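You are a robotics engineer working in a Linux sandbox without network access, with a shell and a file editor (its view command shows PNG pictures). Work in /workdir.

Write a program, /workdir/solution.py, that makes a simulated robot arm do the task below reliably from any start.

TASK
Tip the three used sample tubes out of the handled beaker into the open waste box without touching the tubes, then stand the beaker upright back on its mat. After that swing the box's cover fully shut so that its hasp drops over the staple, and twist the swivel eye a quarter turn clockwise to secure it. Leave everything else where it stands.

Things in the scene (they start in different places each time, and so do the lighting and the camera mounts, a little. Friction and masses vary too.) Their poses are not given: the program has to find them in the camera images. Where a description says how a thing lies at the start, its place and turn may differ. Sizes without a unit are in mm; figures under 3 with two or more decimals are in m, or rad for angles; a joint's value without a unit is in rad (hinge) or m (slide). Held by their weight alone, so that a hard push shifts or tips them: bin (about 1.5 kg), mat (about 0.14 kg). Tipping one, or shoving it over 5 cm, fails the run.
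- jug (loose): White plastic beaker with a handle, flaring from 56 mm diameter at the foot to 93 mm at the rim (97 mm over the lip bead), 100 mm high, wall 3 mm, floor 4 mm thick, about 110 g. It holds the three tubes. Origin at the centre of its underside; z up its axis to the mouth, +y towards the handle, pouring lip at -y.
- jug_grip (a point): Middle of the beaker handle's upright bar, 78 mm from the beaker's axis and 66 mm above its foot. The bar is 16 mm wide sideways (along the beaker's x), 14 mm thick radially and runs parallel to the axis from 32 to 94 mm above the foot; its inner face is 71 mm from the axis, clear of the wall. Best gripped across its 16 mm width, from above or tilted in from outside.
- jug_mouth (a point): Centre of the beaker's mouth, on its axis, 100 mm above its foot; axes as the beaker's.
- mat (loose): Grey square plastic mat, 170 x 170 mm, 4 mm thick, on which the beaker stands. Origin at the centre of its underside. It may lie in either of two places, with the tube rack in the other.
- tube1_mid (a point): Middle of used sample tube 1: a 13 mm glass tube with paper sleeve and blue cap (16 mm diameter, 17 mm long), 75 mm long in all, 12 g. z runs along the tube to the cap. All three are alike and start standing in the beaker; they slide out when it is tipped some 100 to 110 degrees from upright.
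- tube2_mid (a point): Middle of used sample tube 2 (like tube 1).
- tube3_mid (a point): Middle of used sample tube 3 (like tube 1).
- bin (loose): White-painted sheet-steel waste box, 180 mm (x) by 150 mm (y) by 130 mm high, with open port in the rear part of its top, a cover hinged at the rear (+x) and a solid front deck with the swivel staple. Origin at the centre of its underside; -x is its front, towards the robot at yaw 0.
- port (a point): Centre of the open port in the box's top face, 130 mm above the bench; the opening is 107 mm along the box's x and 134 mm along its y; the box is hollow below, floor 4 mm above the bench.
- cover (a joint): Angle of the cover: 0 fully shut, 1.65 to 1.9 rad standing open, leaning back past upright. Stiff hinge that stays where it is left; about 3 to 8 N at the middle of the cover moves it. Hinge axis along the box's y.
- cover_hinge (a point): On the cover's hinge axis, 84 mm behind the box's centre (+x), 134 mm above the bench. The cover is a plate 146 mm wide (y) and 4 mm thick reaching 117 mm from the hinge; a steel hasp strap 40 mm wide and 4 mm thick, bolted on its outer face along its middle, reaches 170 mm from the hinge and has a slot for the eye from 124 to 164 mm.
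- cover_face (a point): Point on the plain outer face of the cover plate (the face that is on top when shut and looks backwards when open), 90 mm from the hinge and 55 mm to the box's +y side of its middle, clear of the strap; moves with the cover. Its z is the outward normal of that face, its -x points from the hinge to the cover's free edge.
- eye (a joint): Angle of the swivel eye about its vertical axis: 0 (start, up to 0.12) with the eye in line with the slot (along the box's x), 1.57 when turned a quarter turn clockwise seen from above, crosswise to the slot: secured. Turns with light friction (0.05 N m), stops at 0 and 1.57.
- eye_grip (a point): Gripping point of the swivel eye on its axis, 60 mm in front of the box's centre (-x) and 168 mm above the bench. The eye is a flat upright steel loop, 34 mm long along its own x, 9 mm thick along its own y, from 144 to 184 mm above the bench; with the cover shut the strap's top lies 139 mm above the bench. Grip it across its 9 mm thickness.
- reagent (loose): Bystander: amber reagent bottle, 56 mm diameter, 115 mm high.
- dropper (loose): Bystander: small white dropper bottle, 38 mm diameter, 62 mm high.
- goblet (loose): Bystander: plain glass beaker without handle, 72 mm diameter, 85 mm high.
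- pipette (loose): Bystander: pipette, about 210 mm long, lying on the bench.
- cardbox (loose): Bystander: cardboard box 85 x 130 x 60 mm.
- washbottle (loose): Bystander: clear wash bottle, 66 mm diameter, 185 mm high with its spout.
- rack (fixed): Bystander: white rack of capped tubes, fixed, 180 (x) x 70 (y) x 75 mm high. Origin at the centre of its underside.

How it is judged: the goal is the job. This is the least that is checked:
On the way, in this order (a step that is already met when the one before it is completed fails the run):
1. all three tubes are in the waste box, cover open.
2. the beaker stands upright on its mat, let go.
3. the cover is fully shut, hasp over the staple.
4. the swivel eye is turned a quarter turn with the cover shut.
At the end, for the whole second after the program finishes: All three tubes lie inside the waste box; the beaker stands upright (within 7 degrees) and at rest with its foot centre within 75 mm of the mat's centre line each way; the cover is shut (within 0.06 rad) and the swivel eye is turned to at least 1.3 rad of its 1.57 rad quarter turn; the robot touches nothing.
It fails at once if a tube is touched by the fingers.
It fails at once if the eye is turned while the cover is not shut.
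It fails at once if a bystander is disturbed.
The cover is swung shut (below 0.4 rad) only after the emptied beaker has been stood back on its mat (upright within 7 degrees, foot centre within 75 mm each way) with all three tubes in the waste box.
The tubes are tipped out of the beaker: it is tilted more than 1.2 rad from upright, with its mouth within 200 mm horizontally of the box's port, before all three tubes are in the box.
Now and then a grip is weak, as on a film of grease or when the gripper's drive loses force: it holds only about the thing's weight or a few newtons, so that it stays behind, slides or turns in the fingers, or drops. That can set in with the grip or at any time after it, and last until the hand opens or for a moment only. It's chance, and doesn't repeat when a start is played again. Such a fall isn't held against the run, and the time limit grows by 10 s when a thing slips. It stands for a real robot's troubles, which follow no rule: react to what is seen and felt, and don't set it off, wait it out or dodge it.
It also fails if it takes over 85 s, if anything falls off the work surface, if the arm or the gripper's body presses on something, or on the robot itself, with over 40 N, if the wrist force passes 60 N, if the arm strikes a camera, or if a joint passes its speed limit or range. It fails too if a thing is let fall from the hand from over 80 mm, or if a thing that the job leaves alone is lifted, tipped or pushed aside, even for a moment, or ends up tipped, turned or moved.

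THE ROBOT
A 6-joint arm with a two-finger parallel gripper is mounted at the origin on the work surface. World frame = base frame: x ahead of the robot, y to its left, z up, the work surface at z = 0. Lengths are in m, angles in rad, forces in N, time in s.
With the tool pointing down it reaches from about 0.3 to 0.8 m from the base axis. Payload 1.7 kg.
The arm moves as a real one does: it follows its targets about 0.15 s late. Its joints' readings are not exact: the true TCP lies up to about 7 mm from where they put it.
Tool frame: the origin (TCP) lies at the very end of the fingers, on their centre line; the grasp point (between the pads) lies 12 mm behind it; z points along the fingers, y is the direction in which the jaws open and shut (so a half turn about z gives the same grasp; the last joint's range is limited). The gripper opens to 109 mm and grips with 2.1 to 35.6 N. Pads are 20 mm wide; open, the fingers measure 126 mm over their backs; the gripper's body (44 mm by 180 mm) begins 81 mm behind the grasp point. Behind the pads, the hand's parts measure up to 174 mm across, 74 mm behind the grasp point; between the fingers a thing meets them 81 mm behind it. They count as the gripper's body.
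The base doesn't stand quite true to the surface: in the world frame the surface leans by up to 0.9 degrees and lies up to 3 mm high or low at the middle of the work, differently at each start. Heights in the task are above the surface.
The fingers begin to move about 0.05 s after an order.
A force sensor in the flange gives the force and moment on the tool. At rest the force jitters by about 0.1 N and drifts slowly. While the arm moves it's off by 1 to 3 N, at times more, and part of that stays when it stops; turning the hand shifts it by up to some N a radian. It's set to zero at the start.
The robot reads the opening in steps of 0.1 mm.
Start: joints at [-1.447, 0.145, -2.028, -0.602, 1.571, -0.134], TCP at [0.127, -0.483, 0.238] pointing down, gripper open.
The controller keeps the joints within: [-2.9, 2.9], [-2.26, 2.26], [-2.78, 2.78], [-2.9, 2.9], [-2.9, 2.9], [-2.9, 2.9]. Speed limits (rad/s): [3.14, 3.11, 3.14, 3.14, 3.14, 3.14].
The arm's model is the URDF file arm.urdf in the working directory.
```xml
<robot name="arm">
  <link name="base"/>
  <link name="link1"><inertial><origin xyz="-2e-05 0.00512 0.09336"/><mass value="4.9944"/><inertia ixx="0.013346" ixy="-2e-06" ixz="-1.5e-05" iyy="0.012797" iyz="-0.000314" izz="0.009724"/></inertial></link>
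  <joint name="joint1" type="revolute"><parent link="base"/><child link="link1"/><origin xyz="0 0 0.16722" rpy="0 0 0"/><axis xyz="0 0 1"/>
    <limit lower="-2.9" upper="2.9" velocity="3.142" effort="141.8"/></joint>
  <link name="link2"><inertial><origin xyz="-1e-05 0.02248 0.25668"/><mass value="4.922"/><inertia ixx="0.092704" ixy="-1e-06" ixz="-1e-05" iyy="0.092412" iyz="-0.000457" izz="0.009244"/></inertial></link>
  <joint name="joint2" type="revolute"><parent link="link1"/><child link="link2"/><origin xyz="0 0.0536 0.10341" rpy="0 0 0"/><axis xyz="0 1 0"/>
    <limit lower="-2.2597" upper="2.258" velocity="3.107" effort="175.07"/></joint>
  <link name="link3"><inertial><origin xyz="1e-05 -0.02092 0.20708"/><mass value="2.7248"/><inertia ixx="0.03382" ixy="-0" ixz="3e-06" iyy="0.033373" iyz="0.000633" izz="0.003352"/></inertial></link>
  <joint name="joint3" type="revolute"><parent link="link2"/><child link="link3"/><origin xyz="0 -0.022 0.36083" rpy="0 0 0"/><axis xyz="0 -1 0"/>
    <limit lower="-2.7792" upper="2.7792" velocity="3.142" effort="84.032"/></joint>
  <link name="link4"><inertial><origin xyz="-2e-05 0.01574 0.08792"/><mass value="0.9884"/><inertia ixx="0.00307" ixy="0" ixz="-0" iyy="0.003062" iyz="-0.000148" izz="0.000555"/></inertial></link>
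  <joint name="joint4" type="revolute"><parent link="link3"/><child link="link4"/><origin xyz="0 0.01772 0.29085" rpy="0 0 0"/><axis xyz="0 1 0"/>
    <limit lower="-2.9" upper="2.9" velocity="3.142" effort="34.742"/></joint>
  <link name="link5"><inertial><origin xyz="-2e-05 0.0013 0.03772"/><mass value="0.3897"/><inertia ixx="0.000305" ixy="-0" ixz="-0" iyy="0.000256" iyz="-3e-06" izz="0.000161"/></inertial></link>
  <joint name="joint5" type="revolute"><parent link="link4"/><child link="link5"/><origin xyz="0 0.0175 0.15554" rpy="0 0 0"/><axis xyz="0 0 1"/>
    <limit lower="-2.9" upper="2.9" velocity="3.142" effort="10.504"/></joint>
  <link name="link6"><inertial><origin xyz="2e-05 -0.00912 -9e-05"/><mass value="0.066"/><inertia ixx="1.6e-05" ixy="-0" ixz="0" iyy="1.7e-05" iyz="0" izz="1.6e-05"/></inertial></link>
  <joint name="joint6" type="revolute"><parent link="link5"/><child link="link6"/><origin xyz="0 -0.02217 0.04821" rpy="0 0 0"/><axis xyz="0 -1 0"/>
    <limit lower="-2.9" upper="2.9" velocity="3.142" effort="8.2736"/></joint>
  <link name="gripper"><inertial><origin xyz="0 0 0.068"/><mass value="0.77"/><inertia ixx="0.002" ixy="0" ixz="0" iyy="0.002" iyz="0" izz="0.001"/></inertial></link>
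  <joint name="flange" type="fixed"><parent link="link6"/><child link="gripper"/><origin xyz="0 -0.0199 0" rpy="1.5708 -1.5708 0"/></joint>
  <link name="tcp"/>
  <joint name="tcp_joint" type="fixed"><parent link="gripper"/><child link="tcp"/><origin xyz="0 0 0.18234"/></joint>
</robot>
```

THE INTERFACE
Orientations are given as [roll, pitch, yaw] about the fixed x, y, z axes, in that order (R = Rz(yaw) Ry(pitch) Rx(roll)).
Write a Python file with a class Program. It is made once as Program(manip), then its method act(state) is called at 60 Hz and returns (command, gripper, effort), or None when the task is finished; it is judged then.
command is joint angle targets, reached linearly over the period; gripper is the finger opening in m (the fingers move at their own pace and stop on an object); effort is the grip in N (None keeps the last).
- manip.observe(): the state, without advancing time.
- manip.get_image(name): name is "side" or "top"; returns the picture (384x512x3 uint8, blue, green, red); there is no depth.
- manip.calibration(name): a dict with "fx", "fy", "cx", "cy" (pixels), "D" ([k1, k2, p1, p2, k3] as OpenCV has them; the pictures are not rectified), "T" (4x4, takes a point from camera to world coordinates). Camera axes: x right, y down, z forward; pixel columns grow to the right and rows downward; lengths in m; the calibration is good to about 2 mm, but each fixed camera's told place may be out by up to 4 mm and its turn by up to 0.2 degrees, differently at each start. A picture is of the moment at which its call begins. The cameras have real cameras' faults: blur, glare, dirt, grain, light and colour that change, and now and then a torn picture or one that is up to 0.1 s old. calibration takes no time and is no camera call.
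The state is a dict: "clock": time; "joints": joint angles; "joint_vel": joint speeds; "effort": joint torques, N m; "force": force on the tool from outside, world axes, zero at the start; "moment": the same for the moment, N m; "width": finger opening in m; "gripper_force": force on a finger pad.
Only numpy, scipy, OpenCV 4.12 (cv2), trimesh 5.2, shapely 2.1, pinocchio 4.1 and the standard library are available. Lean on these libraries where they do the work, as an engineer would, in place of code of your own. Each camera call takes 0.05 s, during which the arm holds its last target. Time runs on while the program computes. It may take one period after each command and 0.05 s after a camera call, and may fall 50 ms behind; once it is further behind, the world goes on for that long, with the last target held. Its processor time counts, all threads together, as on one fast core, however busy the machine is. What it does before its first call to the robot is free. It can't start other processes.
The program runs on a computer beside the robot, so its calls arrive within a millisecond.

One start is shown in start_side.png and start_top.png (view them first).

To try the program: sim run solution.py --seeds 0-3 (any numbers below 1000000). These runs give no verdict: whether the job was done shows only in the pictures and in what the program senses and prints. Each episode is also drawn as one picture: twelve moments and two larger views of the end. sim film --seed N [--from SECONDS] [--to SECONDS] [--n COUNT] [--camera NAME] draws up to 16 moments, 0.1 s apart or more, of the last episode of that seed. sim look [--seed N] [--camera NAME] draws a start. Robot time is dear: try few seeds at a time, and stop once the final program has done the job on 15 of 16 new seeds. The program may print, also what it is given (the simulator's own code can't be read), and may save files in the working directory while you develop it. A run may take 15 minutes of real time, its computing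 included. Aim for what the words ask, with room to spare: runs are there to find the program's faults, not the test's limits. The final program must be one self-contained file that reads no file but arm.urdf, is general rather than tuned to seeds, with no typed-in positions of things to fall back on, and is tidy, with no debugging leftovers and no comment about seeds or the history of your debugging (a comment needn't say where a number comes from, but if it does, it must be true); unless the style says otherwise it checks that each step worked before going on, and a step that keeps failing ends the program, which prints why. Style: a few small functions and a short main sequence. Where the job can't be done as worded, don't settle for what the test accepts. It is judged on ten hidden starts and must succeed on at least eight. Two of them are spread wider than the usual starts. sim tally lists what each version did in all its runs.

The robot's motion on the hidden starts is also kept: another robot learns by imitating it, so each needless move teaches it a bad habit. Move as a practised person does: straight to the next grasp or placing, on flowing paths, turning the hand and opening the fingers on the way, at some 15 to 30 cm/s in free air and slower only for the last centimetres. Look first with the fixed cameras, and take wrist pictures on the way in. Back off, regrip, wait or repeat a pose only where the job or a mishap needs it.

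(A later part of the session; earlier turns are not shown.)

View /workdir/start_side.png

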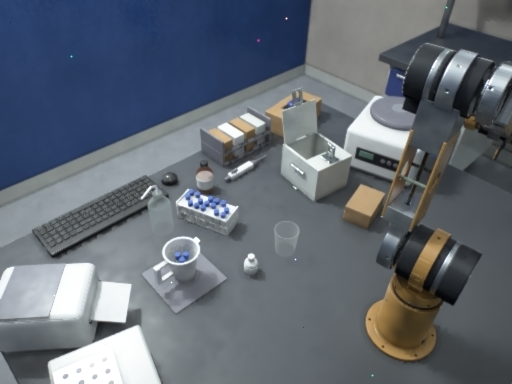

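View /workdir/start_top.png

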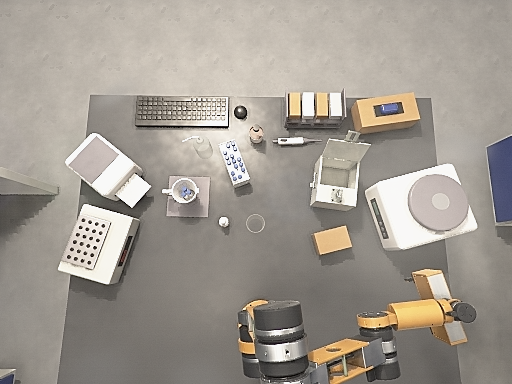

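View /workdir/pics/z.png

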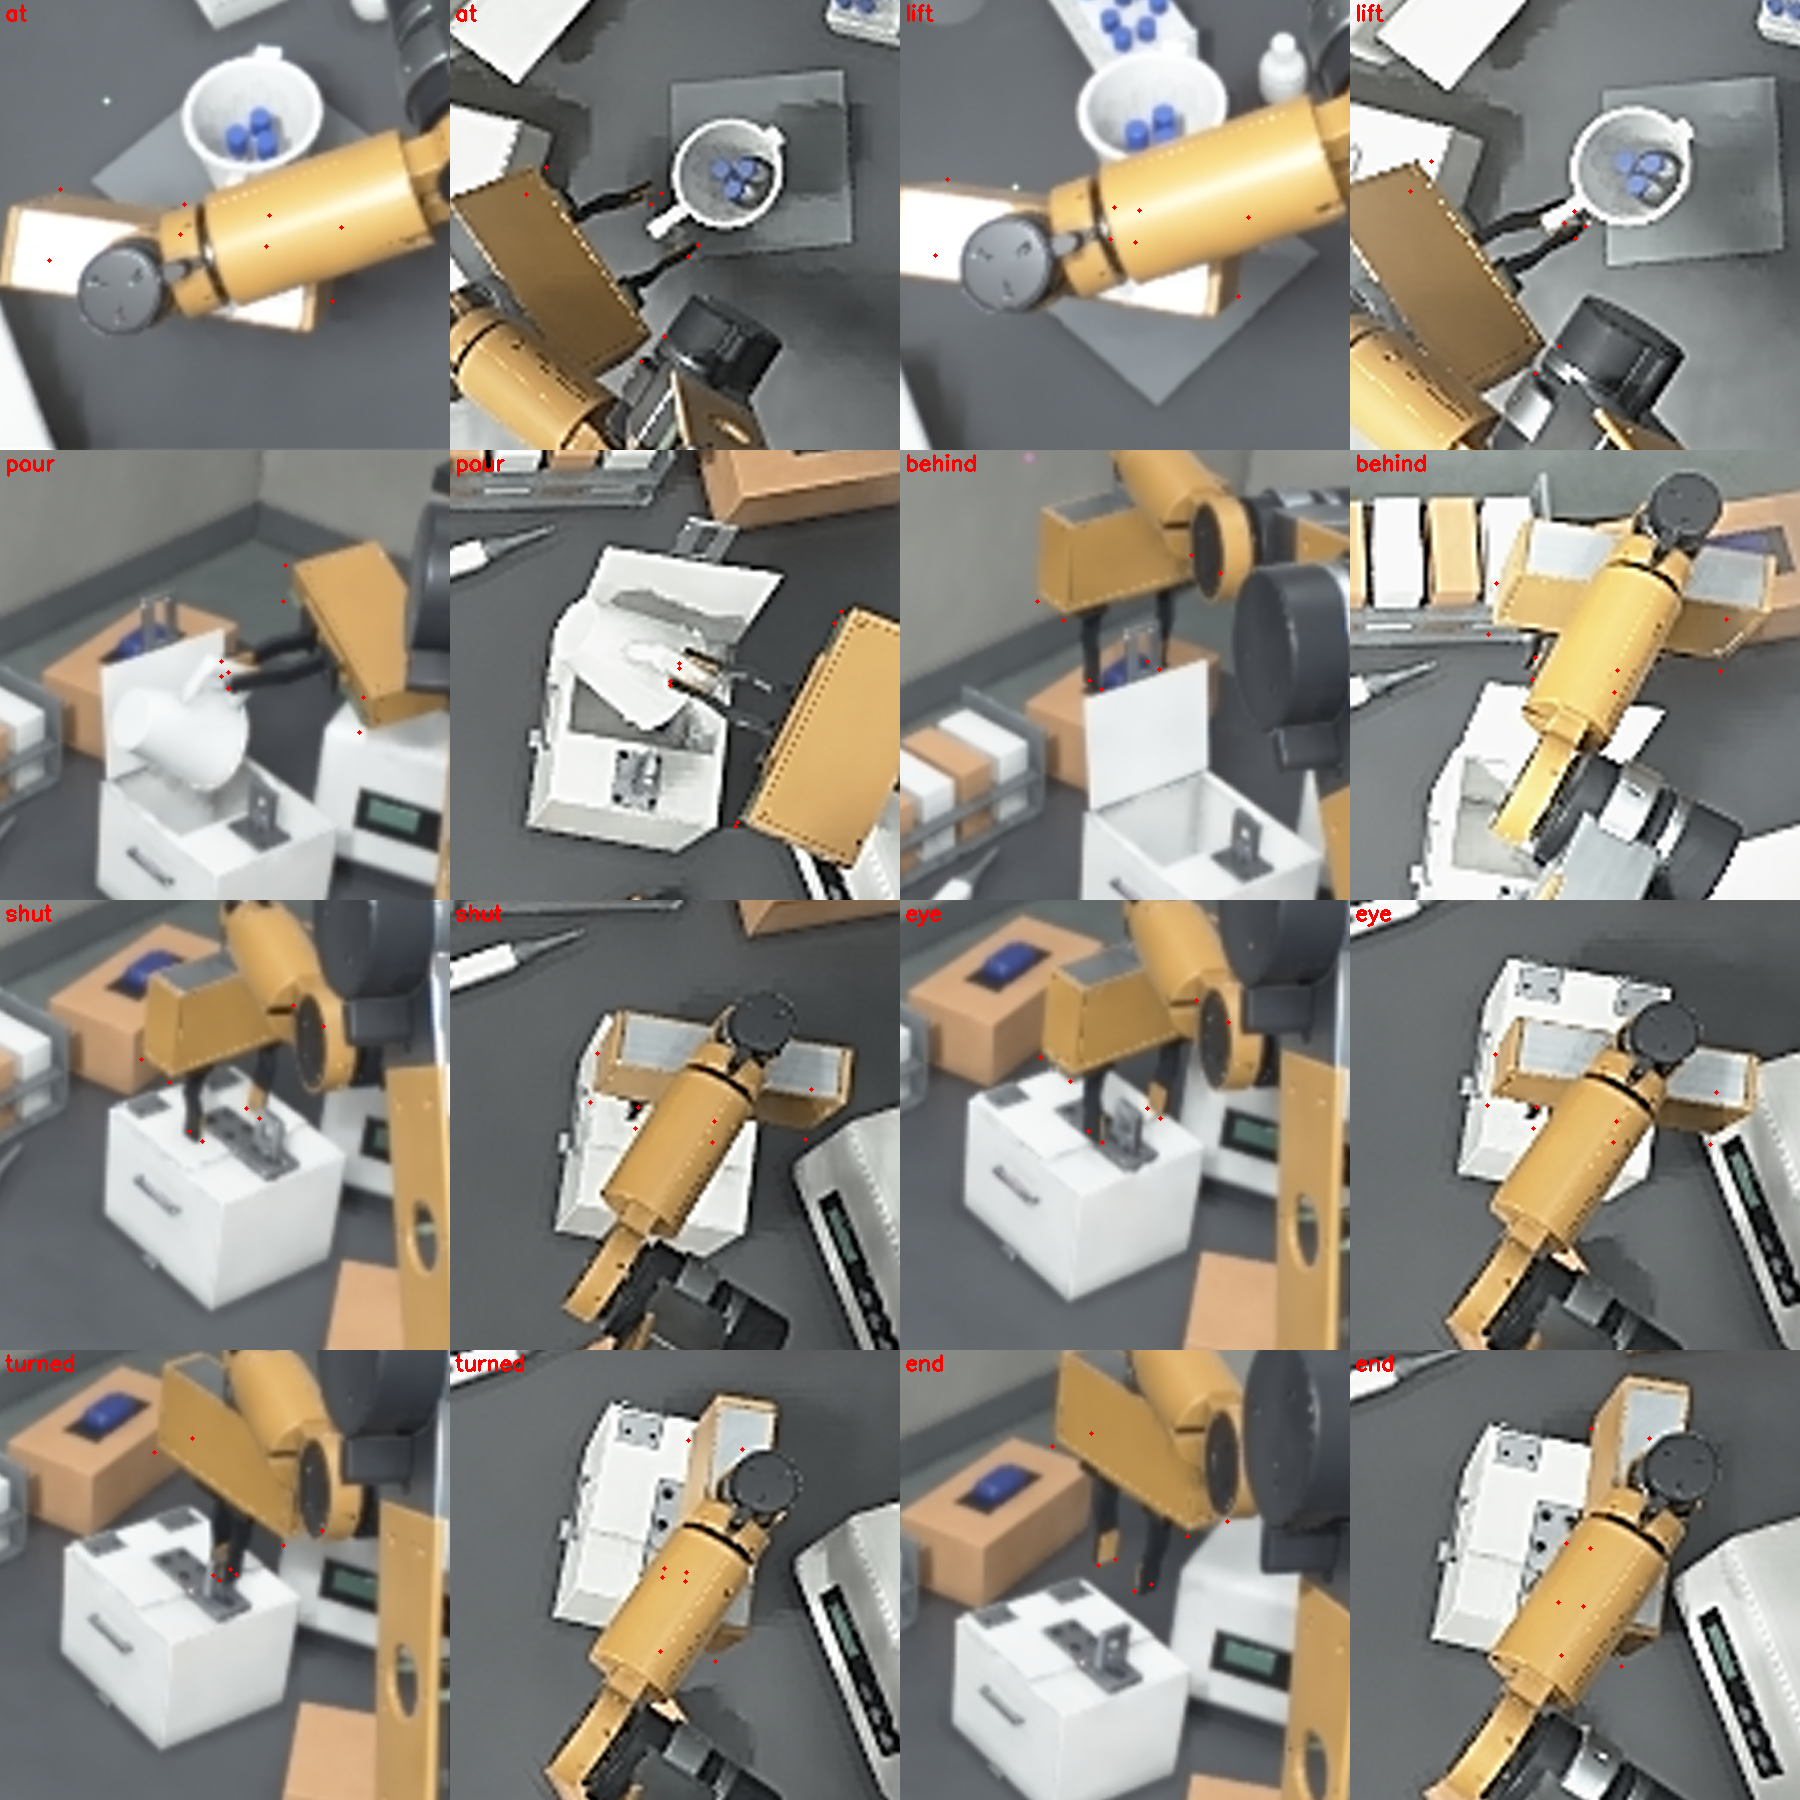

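```bash
cd /workdir; cat > dev/fm.py <<'E'
import sys,pickle; sys.path.insert(0,'dev')
from v1 import *
np.set_printoptions(precision=3,suppress=True,linewidth=200)
log,shots,info,cal=pickle.load(open(sys.argv[1],'rb'))
t=np.array([s['clock'] for s,c in log]);T=np.array([fk(s['joints']) for s,c in log]);R=T[:,:3,:3]
M=np.array([s['moment'] for s,c in log]);F=np.array([s['force'] for s,c in log])
tg,td=shots['at'][0]['clock'],shots['down'][0]['clock']
A=np.array([np.hstack([r-R[0],pin.skew(Z)@(r-R[0])]) for r in R])
com=(T@np.linalg.inv(info['G'])@np.array([0,.008,.048,1]))[:,:3]-(T@np.array([0,0,-.182,1]))[:,:3]
E=np.cross(com,-Z)*((t>tg+1.2)&(t<td))[:,None]
for sel in (t<tg,(t<tg)|(t>td+1)&(t<shots['behind'][0]['clock'])):
  for k in (3,6):
    print([np.linalg.lstsq(A[sel][...,:k].reshape(-1,k),Q[sel].ravel())[0] for Q in (M,F)])
sel=t<tg
rm,rf=[Q-A[...,:3]@np.linalg.lstsq(A[sel][...,:3].reshape(-1,3),Q[sel].ravel())[0] for Q in (M,F)]
for i in range(0,len(t)-18,18):
    if t[i]<25: print('%.1f'%t[i],rm[i:i+6].mean(0),E[i],rf[i:i+6].mean(0).round(1),'tilt %.2f'%np.arccos((T[i]@np.linalg.inv(info['G']))[2,2]),log[i][0]['width'])
E
python3 dev/fm.py data/run_0.228476.pkl
```

```bash
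cd /workdir; sim film --seed 0 --from 11.5 --to 14 --n 12 --camera top; sim film --seed 0 --camera x
```

```text
[array([ 0.588,  1.516, -0.972]), array([-6.692, -9.649,  4.607])]
[array([ 0.312,  1.454, -1.012,  0.288,  2.4  , -0.636]), array([ -6.68 ,  -9.267,   4.921,  13.501,  62.201, -33.253])]
[array([ 0.205, -0.197, -0.048]), array([-5.092, -3.033,  0.614])]
[array([-0.037, -0.123, -0.046,  0.054,  0.12 ,  0.659]), array([-5.213, -1.202,  0.616,  1.862,  0.263,  0.263])]
0.0 [-0.003 -0.001 -0.002] [ 0.  0. -0.] [-0. -0.  0.] tilt 0.70 0.10880999999999999
1.2 [-0.04   0.05  -0.008] [ 0.  0. -0.] [-1.2 -0.6  0. ] tilt 0.70 0.07630999999999999
1.5 [ 0.008  0.029 -0.018] [ 0.  0. -0.] [-1.   0.6  0.2] tilt 0.66 0.060059999999999995
1.8 [ 0.053  0.037 -0.036] [ 0.  0. -0.] [ 0.2 -0.3 -0.1] tilt 0.60 0.060059999999999995
2.1 [ 0.088  0.061 -0.052] [ 0.  0. -0.] [-1.5  0.2 -0.3] tilt 0.54 0.060059999999999995
2.4 [ 0.103  0.066 -0.07 ] [ 0.  0. -0.] [-0.7  0.  -0.9] tilt 0.47 0.060059999999999995
2.7 [ 0.124  0.042 -0.081] [ 0.  0. -0.] [ 1.1  0.4 -1.2] tilt 0.41 0.060059999999999995
3.0 [ 0.16   0.082 -0.106] [ 0.  0. -0.] [0.3 0.4 0.9] tilt 0.36 0.060059999999999995
3.3 [ 0.18   0.104 -0.121] [ 0.  0. -0.] [-0.3 -1.  -0.1] tilt 0.30 0.060059999999999995
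3.6 [ 0.217  0.101 -0.117] [ 0.  0. -0.] [-0.5 -0.6 -0.5] tilt 0.24 0.060059999999999995
3.9 [ 0.242  0.125 -0.139] [ 0.  0. -0.] [-0.4  0.6 -0.2] tilt 0.19 0.060059999999999995
4.2 [ 0.261  0.132 -0.155] [ 0.  0. -0.] [ 0.1 -0.6  0.5] tilt 0.14 0.060059999999999995
4.5 [ 0.285  0.153 -0.167] [ 0.  0. -0.] [ 0.4  0.7 -0.6] tilt 0.08 0.060059999999999995
4.8 [ 0.332  0.16  -0.164] [ 0.  0. -0.] [0.  0.3 0.4] tilt 0.03 0.060059999999999995
5.1 [ 0.32   0.147 -0.178] [ 0.  0. -0.] [-1.  -0.5 -0.6] tilt 0.01 0.060059999999999995
5.4 [ 0.321  0.149 -0.19 ] [ 0.  0. -0.] [-0.4  0.   0.4] tilt 0.00 0.060059999999999995
5.7 [ 0.326  0.149 -0.188] [ 0.  0. -0.] [0.2 0.2 0.4] tilt 0.00 0.060059999999999995
6.1 [ 0.321  0.146 -0.184] [ 0.  0. -0.] [-0.1  0.5  0.2] tilt 0.00 0.060059999999999995
6.4 [ 0.324  0.132 -0.145] [ 0.  0. -0.] [-0.1  0.7  0.3] tilt 0.00 0.022359999999999998
6.7 [ 0.333  0.093 -0.107] [ 0.  0. -0.] [0.3 0.9 0.6] tilt 0.00 0.015989999999999997
7.1 [ 0.331  0.091 -0.106] [ 0.  0. -0.] [0.2 0.9 0.6] tilt 0.00 0.015989999999999997
7.4 [ 0.62   0.374 -0.223] [ 0.144  0.106 -0.   ] [-0.5  0.9 -2.7] tilt 0.01 0.015989999999999997
7.7 [ 0.576  0.321 -0.191] [ 0.144  0.107 -0.   ] [-0.3  1.  -1.7] tilt 0.01 0.015989999999999997
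8.0 [ 0.576  0.326 -0.186] [ 0.143  0.107 -0.   ] [-0.   0.7 -1.7] tilt 0.00 0.015989999999999997
8.3 [ 0.584  0.338 -0.193] [ 0.143  0.107 -0.   ] [-0.3  0.3 -1.7] tilt 0.00 0.015989999999999997
8.7 [ 0.645  0.372 -0.18 ] [ 0.143  0.107 -0.   ] [-0.1  1.2 -1.9] tilt 0.00 0.015989999999999997
9.0 [ 0.64   0.259 -0.131] [ 0.141  0.098 -0.   ] [-1.4  0.4 -1.2] tilt 0.05 0.015989999999999997
9.3 [ 0.676  0.109 -0.055] [ 0.136  0.083 -0.   ] [-0.9  1.5 -1.6] tilt 0.14 0.015989999999999997
9.6 [ 0.69  -0.062  0.012] [ 0.128  0.068 -0.   ] [ 0.   1.2 -1.7] tilt 0.23 0.015989999999999997
9.9 [ 0.686 -0.189  0.056] [ 0.117  0.055 -0.   ] [-2.3  3.1 -3.3] tilt 0.32 0.015989999999999997
10.2 [ 0.678 -0.343  0.122] [ 0.104  0.045 -0.   ] [-2.5  2.9 -2.4] tilt 0.41 0.015989999999999997
10.5 [ 0.643 -0.496  0.154] [ 0.09   0.034 -0.   ] [-1.1  2.8 -2.1] tilt 0.49 0.015989999999999997
10.8 [ 0.583 -0.686  0.206] [ 0.072  0.027 -0.   ] [-0.7  2.9 -3.1] tilt 0.58 0.015989999999999997
11.1 [ 0.413 -0.497  0.344] [ 0.029  0.036 -0.   ] [-2.5  3.8 -3.6] tilt 0.78 0.015989999999999997
11.4 [ 0.21  -0.292  0.575] [-0.025  0.056  0.   ] [-1.6  2.  -5.6] tilt 1.03 0.015989999999999997
11.7 [ 0.078 -0.199  0.808] [-0.072  0.074  0.   ] [-1.8  1.7 -4.3] tilt 1.26 0.015989999999999997
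12.0 [-0.095 -0.137  1.061] [-0.117  0.09   0.   ] [-1.6  2.4 -6.3] tilt 1.49 0.015989999999999997
12.3 [-0.229 -0.148  1.292] [-0.153  0.103  0.   ] [-2.   3.1 -7.3] tilt 1.73 0.015989999999999997
12.6 [-0.265 -0.23   1.456] [-0.174  0.111  0.   ] [-1.9  2.7 -7.4] tilt 1.90 0.015989999999999997
12.9 [-0.307 -0.331  1.498] [-0.187  0.116  0.   ] [-1.2  2.3 -7.6] tilt 2.04 0.015729999999999997
13.2 [-0.282 -0.343  1.553] [-0.189  0.118  0.   ] [-1.5  2.9 -7.8] tilt 2.08 0.015729999999999997
13.5 [-0.274 -0.346  1.574] [-0.189  0.118  0.   ] [-1.9  3.1 -7.7] tilt 2.08 0.015729999999999997
13.9 [-0.277 -0.347  1.576] [-0.189  0.118  0.   ] [-1.9  2.9 -7.5] tilt 2.08 0.015729999999999997
14.2 [-0.289 -0.311  1.515] [-0.188  0.117  0.   ] [-2.   2.5 -7.9] tilt 2.06 0.015729999999999997
14.5 [-0.233 -0.243  1.401] [-0.177  0.112  0.   ] [-1.8  1.9 -7.1] tilt 1.93 0.015729999999999997
14.8 [-0.163 -0.177  1.198] [-0.155  0.102  0.   ] [-2.7  1.2 -7. ] tilt 1.74 0.015729999999999997
15.1 [-0.018 -0.175  0.867] [-0.108  0.083  0.   ] [-2.6  1.9 -4.6] tilt 1.44 0.015729999999999997
15.4 [ 0.21  -0.318  0.522] [-0.039  0.057  0.   ] [-1.6  2.1 -2.7] tilt 1.09 0.015729999999999997
15.7 [ 0.423 -0.609  0.238] [ 0.03   0.031 -0.   ] [ 0.2  3.2 -2.2] tilt 0.77 0.015729999999999997
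16.0 [ 0.547 -0.602  0.141] [ 0.074  0.024 -0.   ] [-0.2  2.6 -2. ] tilt 0.57 0.015729999999999997
16.3 [ 0.579 -0.45   0.113] [ 0.092  0.033 -0.   ] [-1.1  1.4 -1.9] tilt 0.47 0.015729999999999997
16.6 [ 0.607 -0.295  0.065] [ 0.107  0.044 -0.   ] [-1.3  2.6 -1.8] tilt 0.39 0.015729999999999997
16.9 [ 0.602 -0.163  0.036] [ 0.119  0.057 -0.   ] [-0.6  0.8 -1.7] tilt 0.30 0.015729999999999997
17.2 [ 0.602 -0.008 -0.031] [ 0.129  0.071 -0.   ] [-0.7  0.7 -1.7] tilt 0.22 0.015729999999999997
17.5 [ 0.578  0.142 -0.097] [ 0.136  0.085 -0.   ] [-0.5  1.9 -2.8] tilt 0.13 0.015729999999999997
17.8 [ 0.544  0.273 -0.164] [ 0.141  0.1   -0.   ] [ 0.   1.5 -1. ] tilt 0.04 0.015729999999999997
18.1 [ 0.527  0.294 -0.179] [ 0.142  0.107 -0.   ] [-1.   0.1 -1.4] tilt 0.01 0.015729999999999997
18.4 [ 0.527  0.3   -0.202] [ 0.143  0.106 -0.   ] [-0.3  0.5 -1. ] tilt 0.01 0.015729999999999997
18.7 [ 0.53   0.302 -0.187] [ 0.143  0.107 -0.   ] [-0.2  0.6 -0.8] tilt 0.00 0.015729999999999997
19.0 [ 0.513  0.285 -0.188] [ 0.143  0.107 -0.   ] [ 0.1 -0.1 -1. ] tilt 0.00 0.015729999999999997
19.4 [ 0.313  0.141 -0.192] [ 0.  0. -0.] [0.  0.1 0.2] tilt 0.00 0.027819999999999998
19.7 [ 0.315  0.132 -0.189] [ 0.  0. -0.] [0.1 0.4 0.4] tilt 0.00 0.06850999999999999
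20.0 [ 0.356  0.161 -0.193] [ 0.  0. -0.] [ 0.2  0.3 -1. ] tilt 0.00 0.06993999999999999
20.3 [ 0.336  0.192 -0.209] [ 0.  0. -0.] [-0.6  0.7 -0.5] tilt 0.00 0.06993999999999999
20.6 [ 0.216  0.257 -0.223] [ 0.  0. -0.] [ 0.6  0.1 -0.7] tilt 0.04 0.06993999999999999
20.9 [ 0.004  0.378 -0.258] [ 0.  0. -0.] [ 0.4 -1.2  0.1] tilt 0.12 0.06993999999999999
21.2 [-0.207  0.505 -0.283] [ 0.  0. -0.] [ 2.  -0.7  0.8] tilt 0.21 0.06993999999999999
21.5 [-0.436  0.608 -0.277] [ 0.  0. -0.] [ 1.3 -0.8  0.7] tilt 0.29 0.06993999999999999
21.8 [-0.659  0.71  -0.257] [ 0.  0. -0.] [ 3.6 -2.5  1.1] tilt 0.36 0.06993999999999999
22.1 [-0.888  0.78  -0.216] [ 0.  0. -0.] [ 3.6 -2.4  0. ] tilt 0.44 0.06993999999999999
22.4 [-1.124  0.821 -0.161] [ 0.  0. -0.] [ 3.9 -2.6  0.5] tilt 0.51 0.06993999999999999
22.7 [-1.351  0.844 -0.085] [ 0.  0. -0.] [ 4.8 -3.4  0.7] tilt 0.59 0.06993999999999999
23.0 [-1.586  0.818 -0.004] [ 0.  0. -0.] [ 5.6 -3.7  0.7] tilt 0.67 0.06993999999999999
23.3 [-1.674  0.827  0.031] [ 0.  0. -0.] [ 6.8 -3.7  0.6] tilt 0.70 0.06993999999999999
23.6 [-1.653  0.847  0.035] [ 0.  0. -0.] [ 5.5 -4.   0.4] tilt 0.70 0.06993999999999999
23.9 [-1.648  0.845  0.038] [ 0.  0. -0.] [ 7.  -4.1 -0.2] tilt 0.70 0.06993999999999999
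24.2 [-1.652  0.831  0.041] [ 0.  0. -0.] [ 7.  -4.   0.4] tilt 0.70 0.06993999999999999
24.6 [-1.645  0.839  0.04 ] [ 0.  0. -0.] [ 6.6 -3.6  0.6] tilt 0.70 0.06993999999999999
24.9 [-1.669  0.817  0.04 ] [ 0.  0. -0.] [ 6.9 -4.1 -0.4] tilt 0.71 0.06993999999999999
```

```text
picture: /workdir/pics/part_0_0.png
refused: cameras: side, top
```

View /workdir/pics/part_0_0.png

```bash
cd /workdir; python3 - <<'E'
s=open('dev/v1.py').read()
s=s.replace("angles=np.arange(0,2.1,0.01)","angles=np.arange(1.5,2.1,0.01)")
s=s.replace("""        yield from self.move(*[(T @ G, v) for T, v in zip(pour, (.25, .2, .12, .1, .07, .07))])
""","""        yield from self.move((pour[0]@G,.25));yield from self.hold(.2); self.snap('p0')
        yield from self.move((pour[1]@G,.25));yield from self.hold(.2); self.snap('p1')
        yield from self.move(*[(T @ G, v) for T, v in zip(pour[2:], (.12, .1, .07, .07))])
""")
s=s.replace("(tip(back, .33)@pose(-.05*Y), .28), (tip(back, .325), .2)","(tip(back, .33)@pose(-.05*Y,.15*Y), .28), (tip(back, .325)@pose(turn=.15*Y), .2)")
s=s.replace("print(name,round(self.state['clock'],2),self.state['width']","print(name,round(self.state['clock'],2),round(self.state['width'],4),round(self.state['gripper_force'],1),(1000*apply(np.linalg.inv(self.info['box']),fk(self.state['joints'])[:3,3])).round()")
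open('dev/v1.py','w').write(s)
E
time sim run dev/v1.py --seeds 15-18
```

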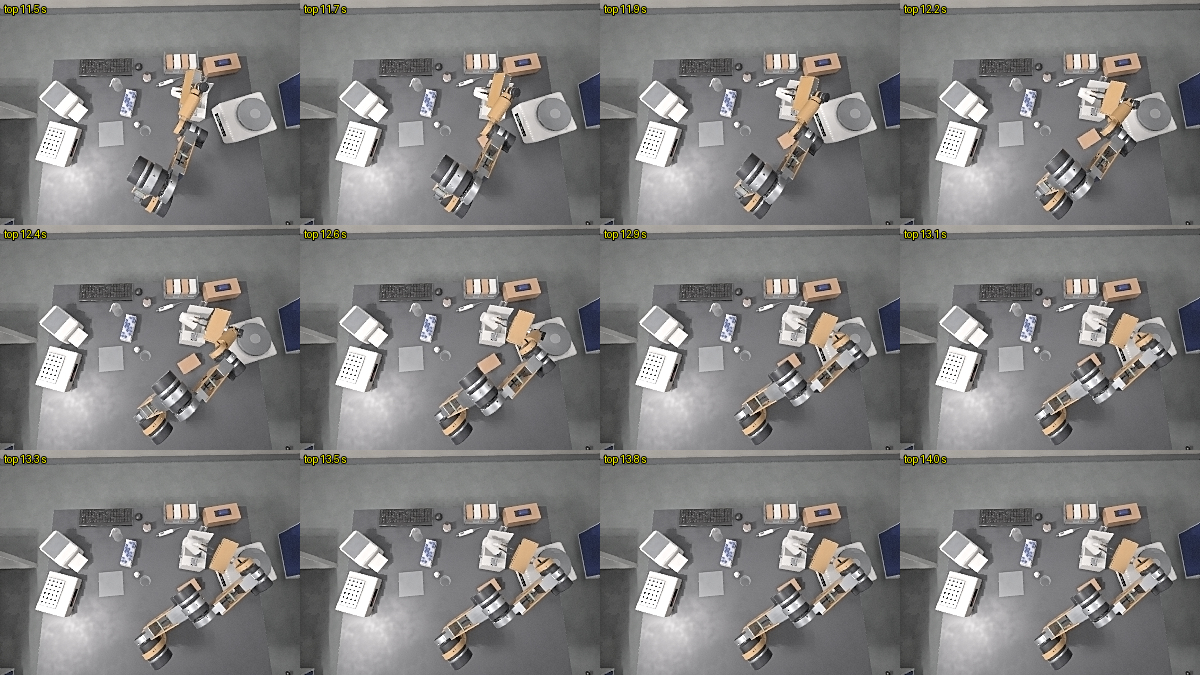

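```text
seed 15: ran (31.83 s, 1.1 s of it while the program computed)
  peaks (forces smoothed over 0.04 s; joint_speed as a share of its limit): {'wrist_N': 16.61, 'joint_speed': 0.51}
  printed:
    (np.float64(0.22706818063497056), np.float64(0.6000000000000001), 0, 0, 1)
    at 5.39 0.0601 0.0 [107. 277.  68.] [ 0.1 -0.5 -0.1] [ 0.349  0.049 -0.004]
    grip 6.29 0.0157 35.0 [107. 277.  67.] [ 0.4 -0.3  0.3] [0.323 0.041 0.024]
    lift 7.72 0.0157 35.0 [106. 276. 165.] [-0.  -0.3 -2.2] [0.601 0.066 0.011]
    p0 9.11 0.0157 35.0 [ 15. 250. 237.] [ 1.  -0.5 -1.1] [0.053 0.008 0.014]
    p1 10.41 0.0157 35.0 [ 13. 138. 272.] [ 0.3 -0.6 -1. ] [-0.413  0.069  0.007]
    pour 13.07 0.0157 35.0 [ 14.   5. 272.] [ 0.6 -1.5  0.9] [-0.95   0.132 -0.013]
    down 16.88 0.0157 35.0 [107. 277.  67.] [ 0.5 -0.8 -0.9] [ 0.543  0.057 -0.012]
    behind 20.56 0.0699 0.0 [122.  -0. 233.] [-1.6 -0.3  0.7] [ 0.018 -0.05   0.004]
    shut 23.81 0.0701 6.1 [ -2.  -0. 127.] [-8.4  2.1 11.8] [1.004 1.157 0.284]
    eye 25.41 0.0699 0.0 [-60.   0. 157.] [-1.7 -0.   0.3] [ 0.003 -0.043  0.019]
    eyegrip 26.51 0.0094 9.8 [-60.  -0. 157.] [-1.9  0.9  1.7] [ 0.174 -0.012 -0.027]
    turned 28.74 0.009 10.0 [-60.  -0. 157.] [-2.9  0.4  4.8] [0.174 0.783 0.084]
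    end 30.38 0.05 0.0 [-61.   0. 236.] [ 0.7 -0.2  0.5] [-0.01   0.025  0.021]
seed 16: ran (35.66 s, 1.02 s of it while the program computed)
  peaks (forces smoothed over 0.04 s; joint_speed as a share of its limit): {'wrist_N': 21.64, 'joint_speed': 0.51}
  printed:
    (np.float64(0.33237627407306264), np.float64(0.6000000000000001), 0, 0.25, 1)
    at 6.01 0.0601 0.0 [ 35. 652.  66.] [ 0.6 -0.2  1.7] [0.25  0.153 0.019]
    grip 6.91 0.0159 34.8 [ 35. 651.  65.] [0.8 0.3 2.7] [0.222 0.076 0.083]
    lift 8.34 0.0159 34.8 [ 34. 651. 163.] [ 0.2 -0.3  0.2] [0.449 0.257 0.004]
    p0 10.81 0.0159 34.8 [ -4. 249. 235.] [-0.2  0.1 -1.1] [ 0.045  0.148 -0.007]
    p1 12.12 0.0159 34.8 [ -4. 137. 272.] [-0.5  1.4 -2.3] [-0.377  0.158  0.001]
    pour 14.78 0.0157 35.0 [ -3.   6. 270.] [-0.1  4.3 -3. ] [-0.937  0.129 -0.054]
    down 19.71 0.0157 35.0 [ 35. 652.  66.] [ 0.8 -0.3  1.2] [0.37  0.223 0.008]
    behind 24.49 0.0699 0.0 [144.  -0. 233.] [2.4 1.9 0.3] [ 0.066 -0.089  0.016]
    shut 27.69 0.0699 7.3 [ -3.  -0. 133.] [-4.5  7.7 14.8] [ 1.097  1.28  -0.022]
    eye 29.24 0.0699 0.0 [-60.   0. 157.] [2.9 2.1 0.1] [ 0.081 -0.107  0.021]
    eyegrip 30.34 0.0091 10.0 [-60.   0. 157.] [ 3.9  2.3 -1.8] [ 0.108 -0.4   -0.03 ]
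    turned 32.58 0.009 10.0 [-61.  -1. 157.] [-4.  -0.6  0.9] [-0.298  0.737  0.068]
    end 34.21 0.05 0.0 [-60.   0. 236.] [-1.   0.2 -0.3] [0.    0.052 0.018]
seed 17: ran (33.43 s, 1.1 s of it while the program computed)
  peaks (forces smoothed over 0.04 s; joint_speed as a share of its limit): {'wrist_N': 13.18, 'joint_speed': 0.51}
  printed:
    (np.float64(0.336022184138772), np.float64(0.6000000000000001), -0.15, 0.25, 1)
    at 5.62 0.0601 0.0 [203. 402.  67.] [ 0.1 -0.7 -0.4] [0.334 0.096 0.037]
    grip 6.52 0.0157 35.0 [203. 402.  67.] [-0.3 -0.5 -1.7] [0.512 0.172 0.012]
    lift 7.93 0.0157 35.0 [203. 402. 165.] [ 0.2 -0.3 -1.8] [0.551 0.184 0.024]
    p0 9.72 0.0157 35.0 [ 35. 248. 235.] [ 0.4 -0.5 -1.3] [0.08  0.167 0.002]
    p1 11.02 0.0157 35.0 [ 16. 139. 271.] [ 0.8  0.5 -0.4] [-0.388  0.284 -0.009]
    pour 13.67 0.0157 35.0 [ -2.   9. 270.] [ 0.2 -0.9  1.5] [-0.889  0.415  0.051]
    down 17.92 0.0157 35.0 [204. 402.  67.] [-0.2  0.  -1.5] [0.488 0.149 0.026]
    behind 21.85 0.0699 0.0 [149.  -0. 233.] [-1.6 -1.2  0.6] [ 0.019 -0.046 -0.048]
    shut 25.47 0.0701 5.9 [ -3.  -0. 125.] [-6.3  2.1 12. ] [1.068 0.976 0.177]
    eye 27.08 0.0699 0.0 [-60.   0. 157.] [-0.9 -1.2  0.3] [ 0.021 -0.01  -0.007]
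    eyegrip 28.18 0.0005 0.0 [-60.  -0. 157.] [-0.6 -1.3  0.4] [ 0.031 -0.026 -0.016]
    turned 30.42 0.0005 0.0 [-60.  -0. 157.] [0.9 0.4 0.6] [-0.01   0.05  -0.022]
    end 32.03 0.05 0.0 [-61.   0. 236.] [ 0.5  0.2 -0.1] [-0.011  0.019  0.005]
seed 18: ran (32.65 s, 1.12 s of it while the program computed)
  peaks (forces smoothed over 0.04 s; joint_speed as a share of its limit): {'wrist_N': 15.5, 'joint_speed': 0.51}
  printed:
    (np.float64(0.4182791034204304), np.float64(0.6000000000000001), -0.15, 0.25, 1)
    at 5.53 0.0601 0.0 [-58. 362.  68.] [ 0.7 -2.3 -0.1] [ 0.252  0.168 -0.046]
    grip 6.43 0.0162 35.0 [-59. 361.  67.] [ 0.6 -1.9 -0.3] [ 0.302  0.163 -0.013]
    lift 7.85 0.0162 35.0 [-59. 361. 166.] [ 0.7 -1.8 -2.1] [ 0.49   0.312 -0.05 ]
    p0 9.38 0.0162 35.0 [ 33. 248. 235.] [ 0.8  0.4 -1.8] [0.085 0.129 0.003]
    p1 10.68 0.0162 35.0 [ 17. 138. 271.] [ 1.5  1.6 -1.2] [-0.379  0.288  0.028]
    pour 13.47 0.0159 35.0 [ -2.   8. 271.] [0.9 1.8 1.9] [-0.875  0.401  0.027]
    down 17.7 0.0157 35.0 [-58. 361.  68.] [ 0.8 -1.8 -1.3] [ 0.457  0.269 -0.039]
    behind 21.65 0.0699 0.0 [134.  -0. 233.] [ 0.3 -2.4  0.2] [-0.009  0.001  0.032]
    shut 24.73 0.0701 6.3 [ -3.   0. 133.] [-5.4  0.9 12.2] [1.207 1.153 0.3  ]
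    eye 26.28 0.0699 0.0 [-60.   0. 157.] [ 0.2 -2.3  0.3] [-0.013 -0.003  0.028]
    eyegrip 27.38 0.0091 10.0 [-60.   0. 157.] [ 0.5 -0.9 -0.8] [ 0.164  0.041 -0.037]
    turned 29.62 0.009 10.0 [-60.  -0. 157.] [-2.   2.   0.9] [0.266 0.664 0.073]
    end 31.25 0.05 0.0 [-60.  -0. 236.] [0.7 0.1 0.2] [-0.006  0.012 -0.004]
seed 15 drawn, picture: /workdir/pics/film_26_15.png
seed 16 drawn, picture: /workdir/pics/film_26_16.png
seed 17 drawn, picture: /workdir/pics/film_26_17.png
seed 18 drawn, picture: /workdir/pics/film_26_18.png
4 run

real	1m27.499s
user	0m0.044s
sys	0m0.089s
```

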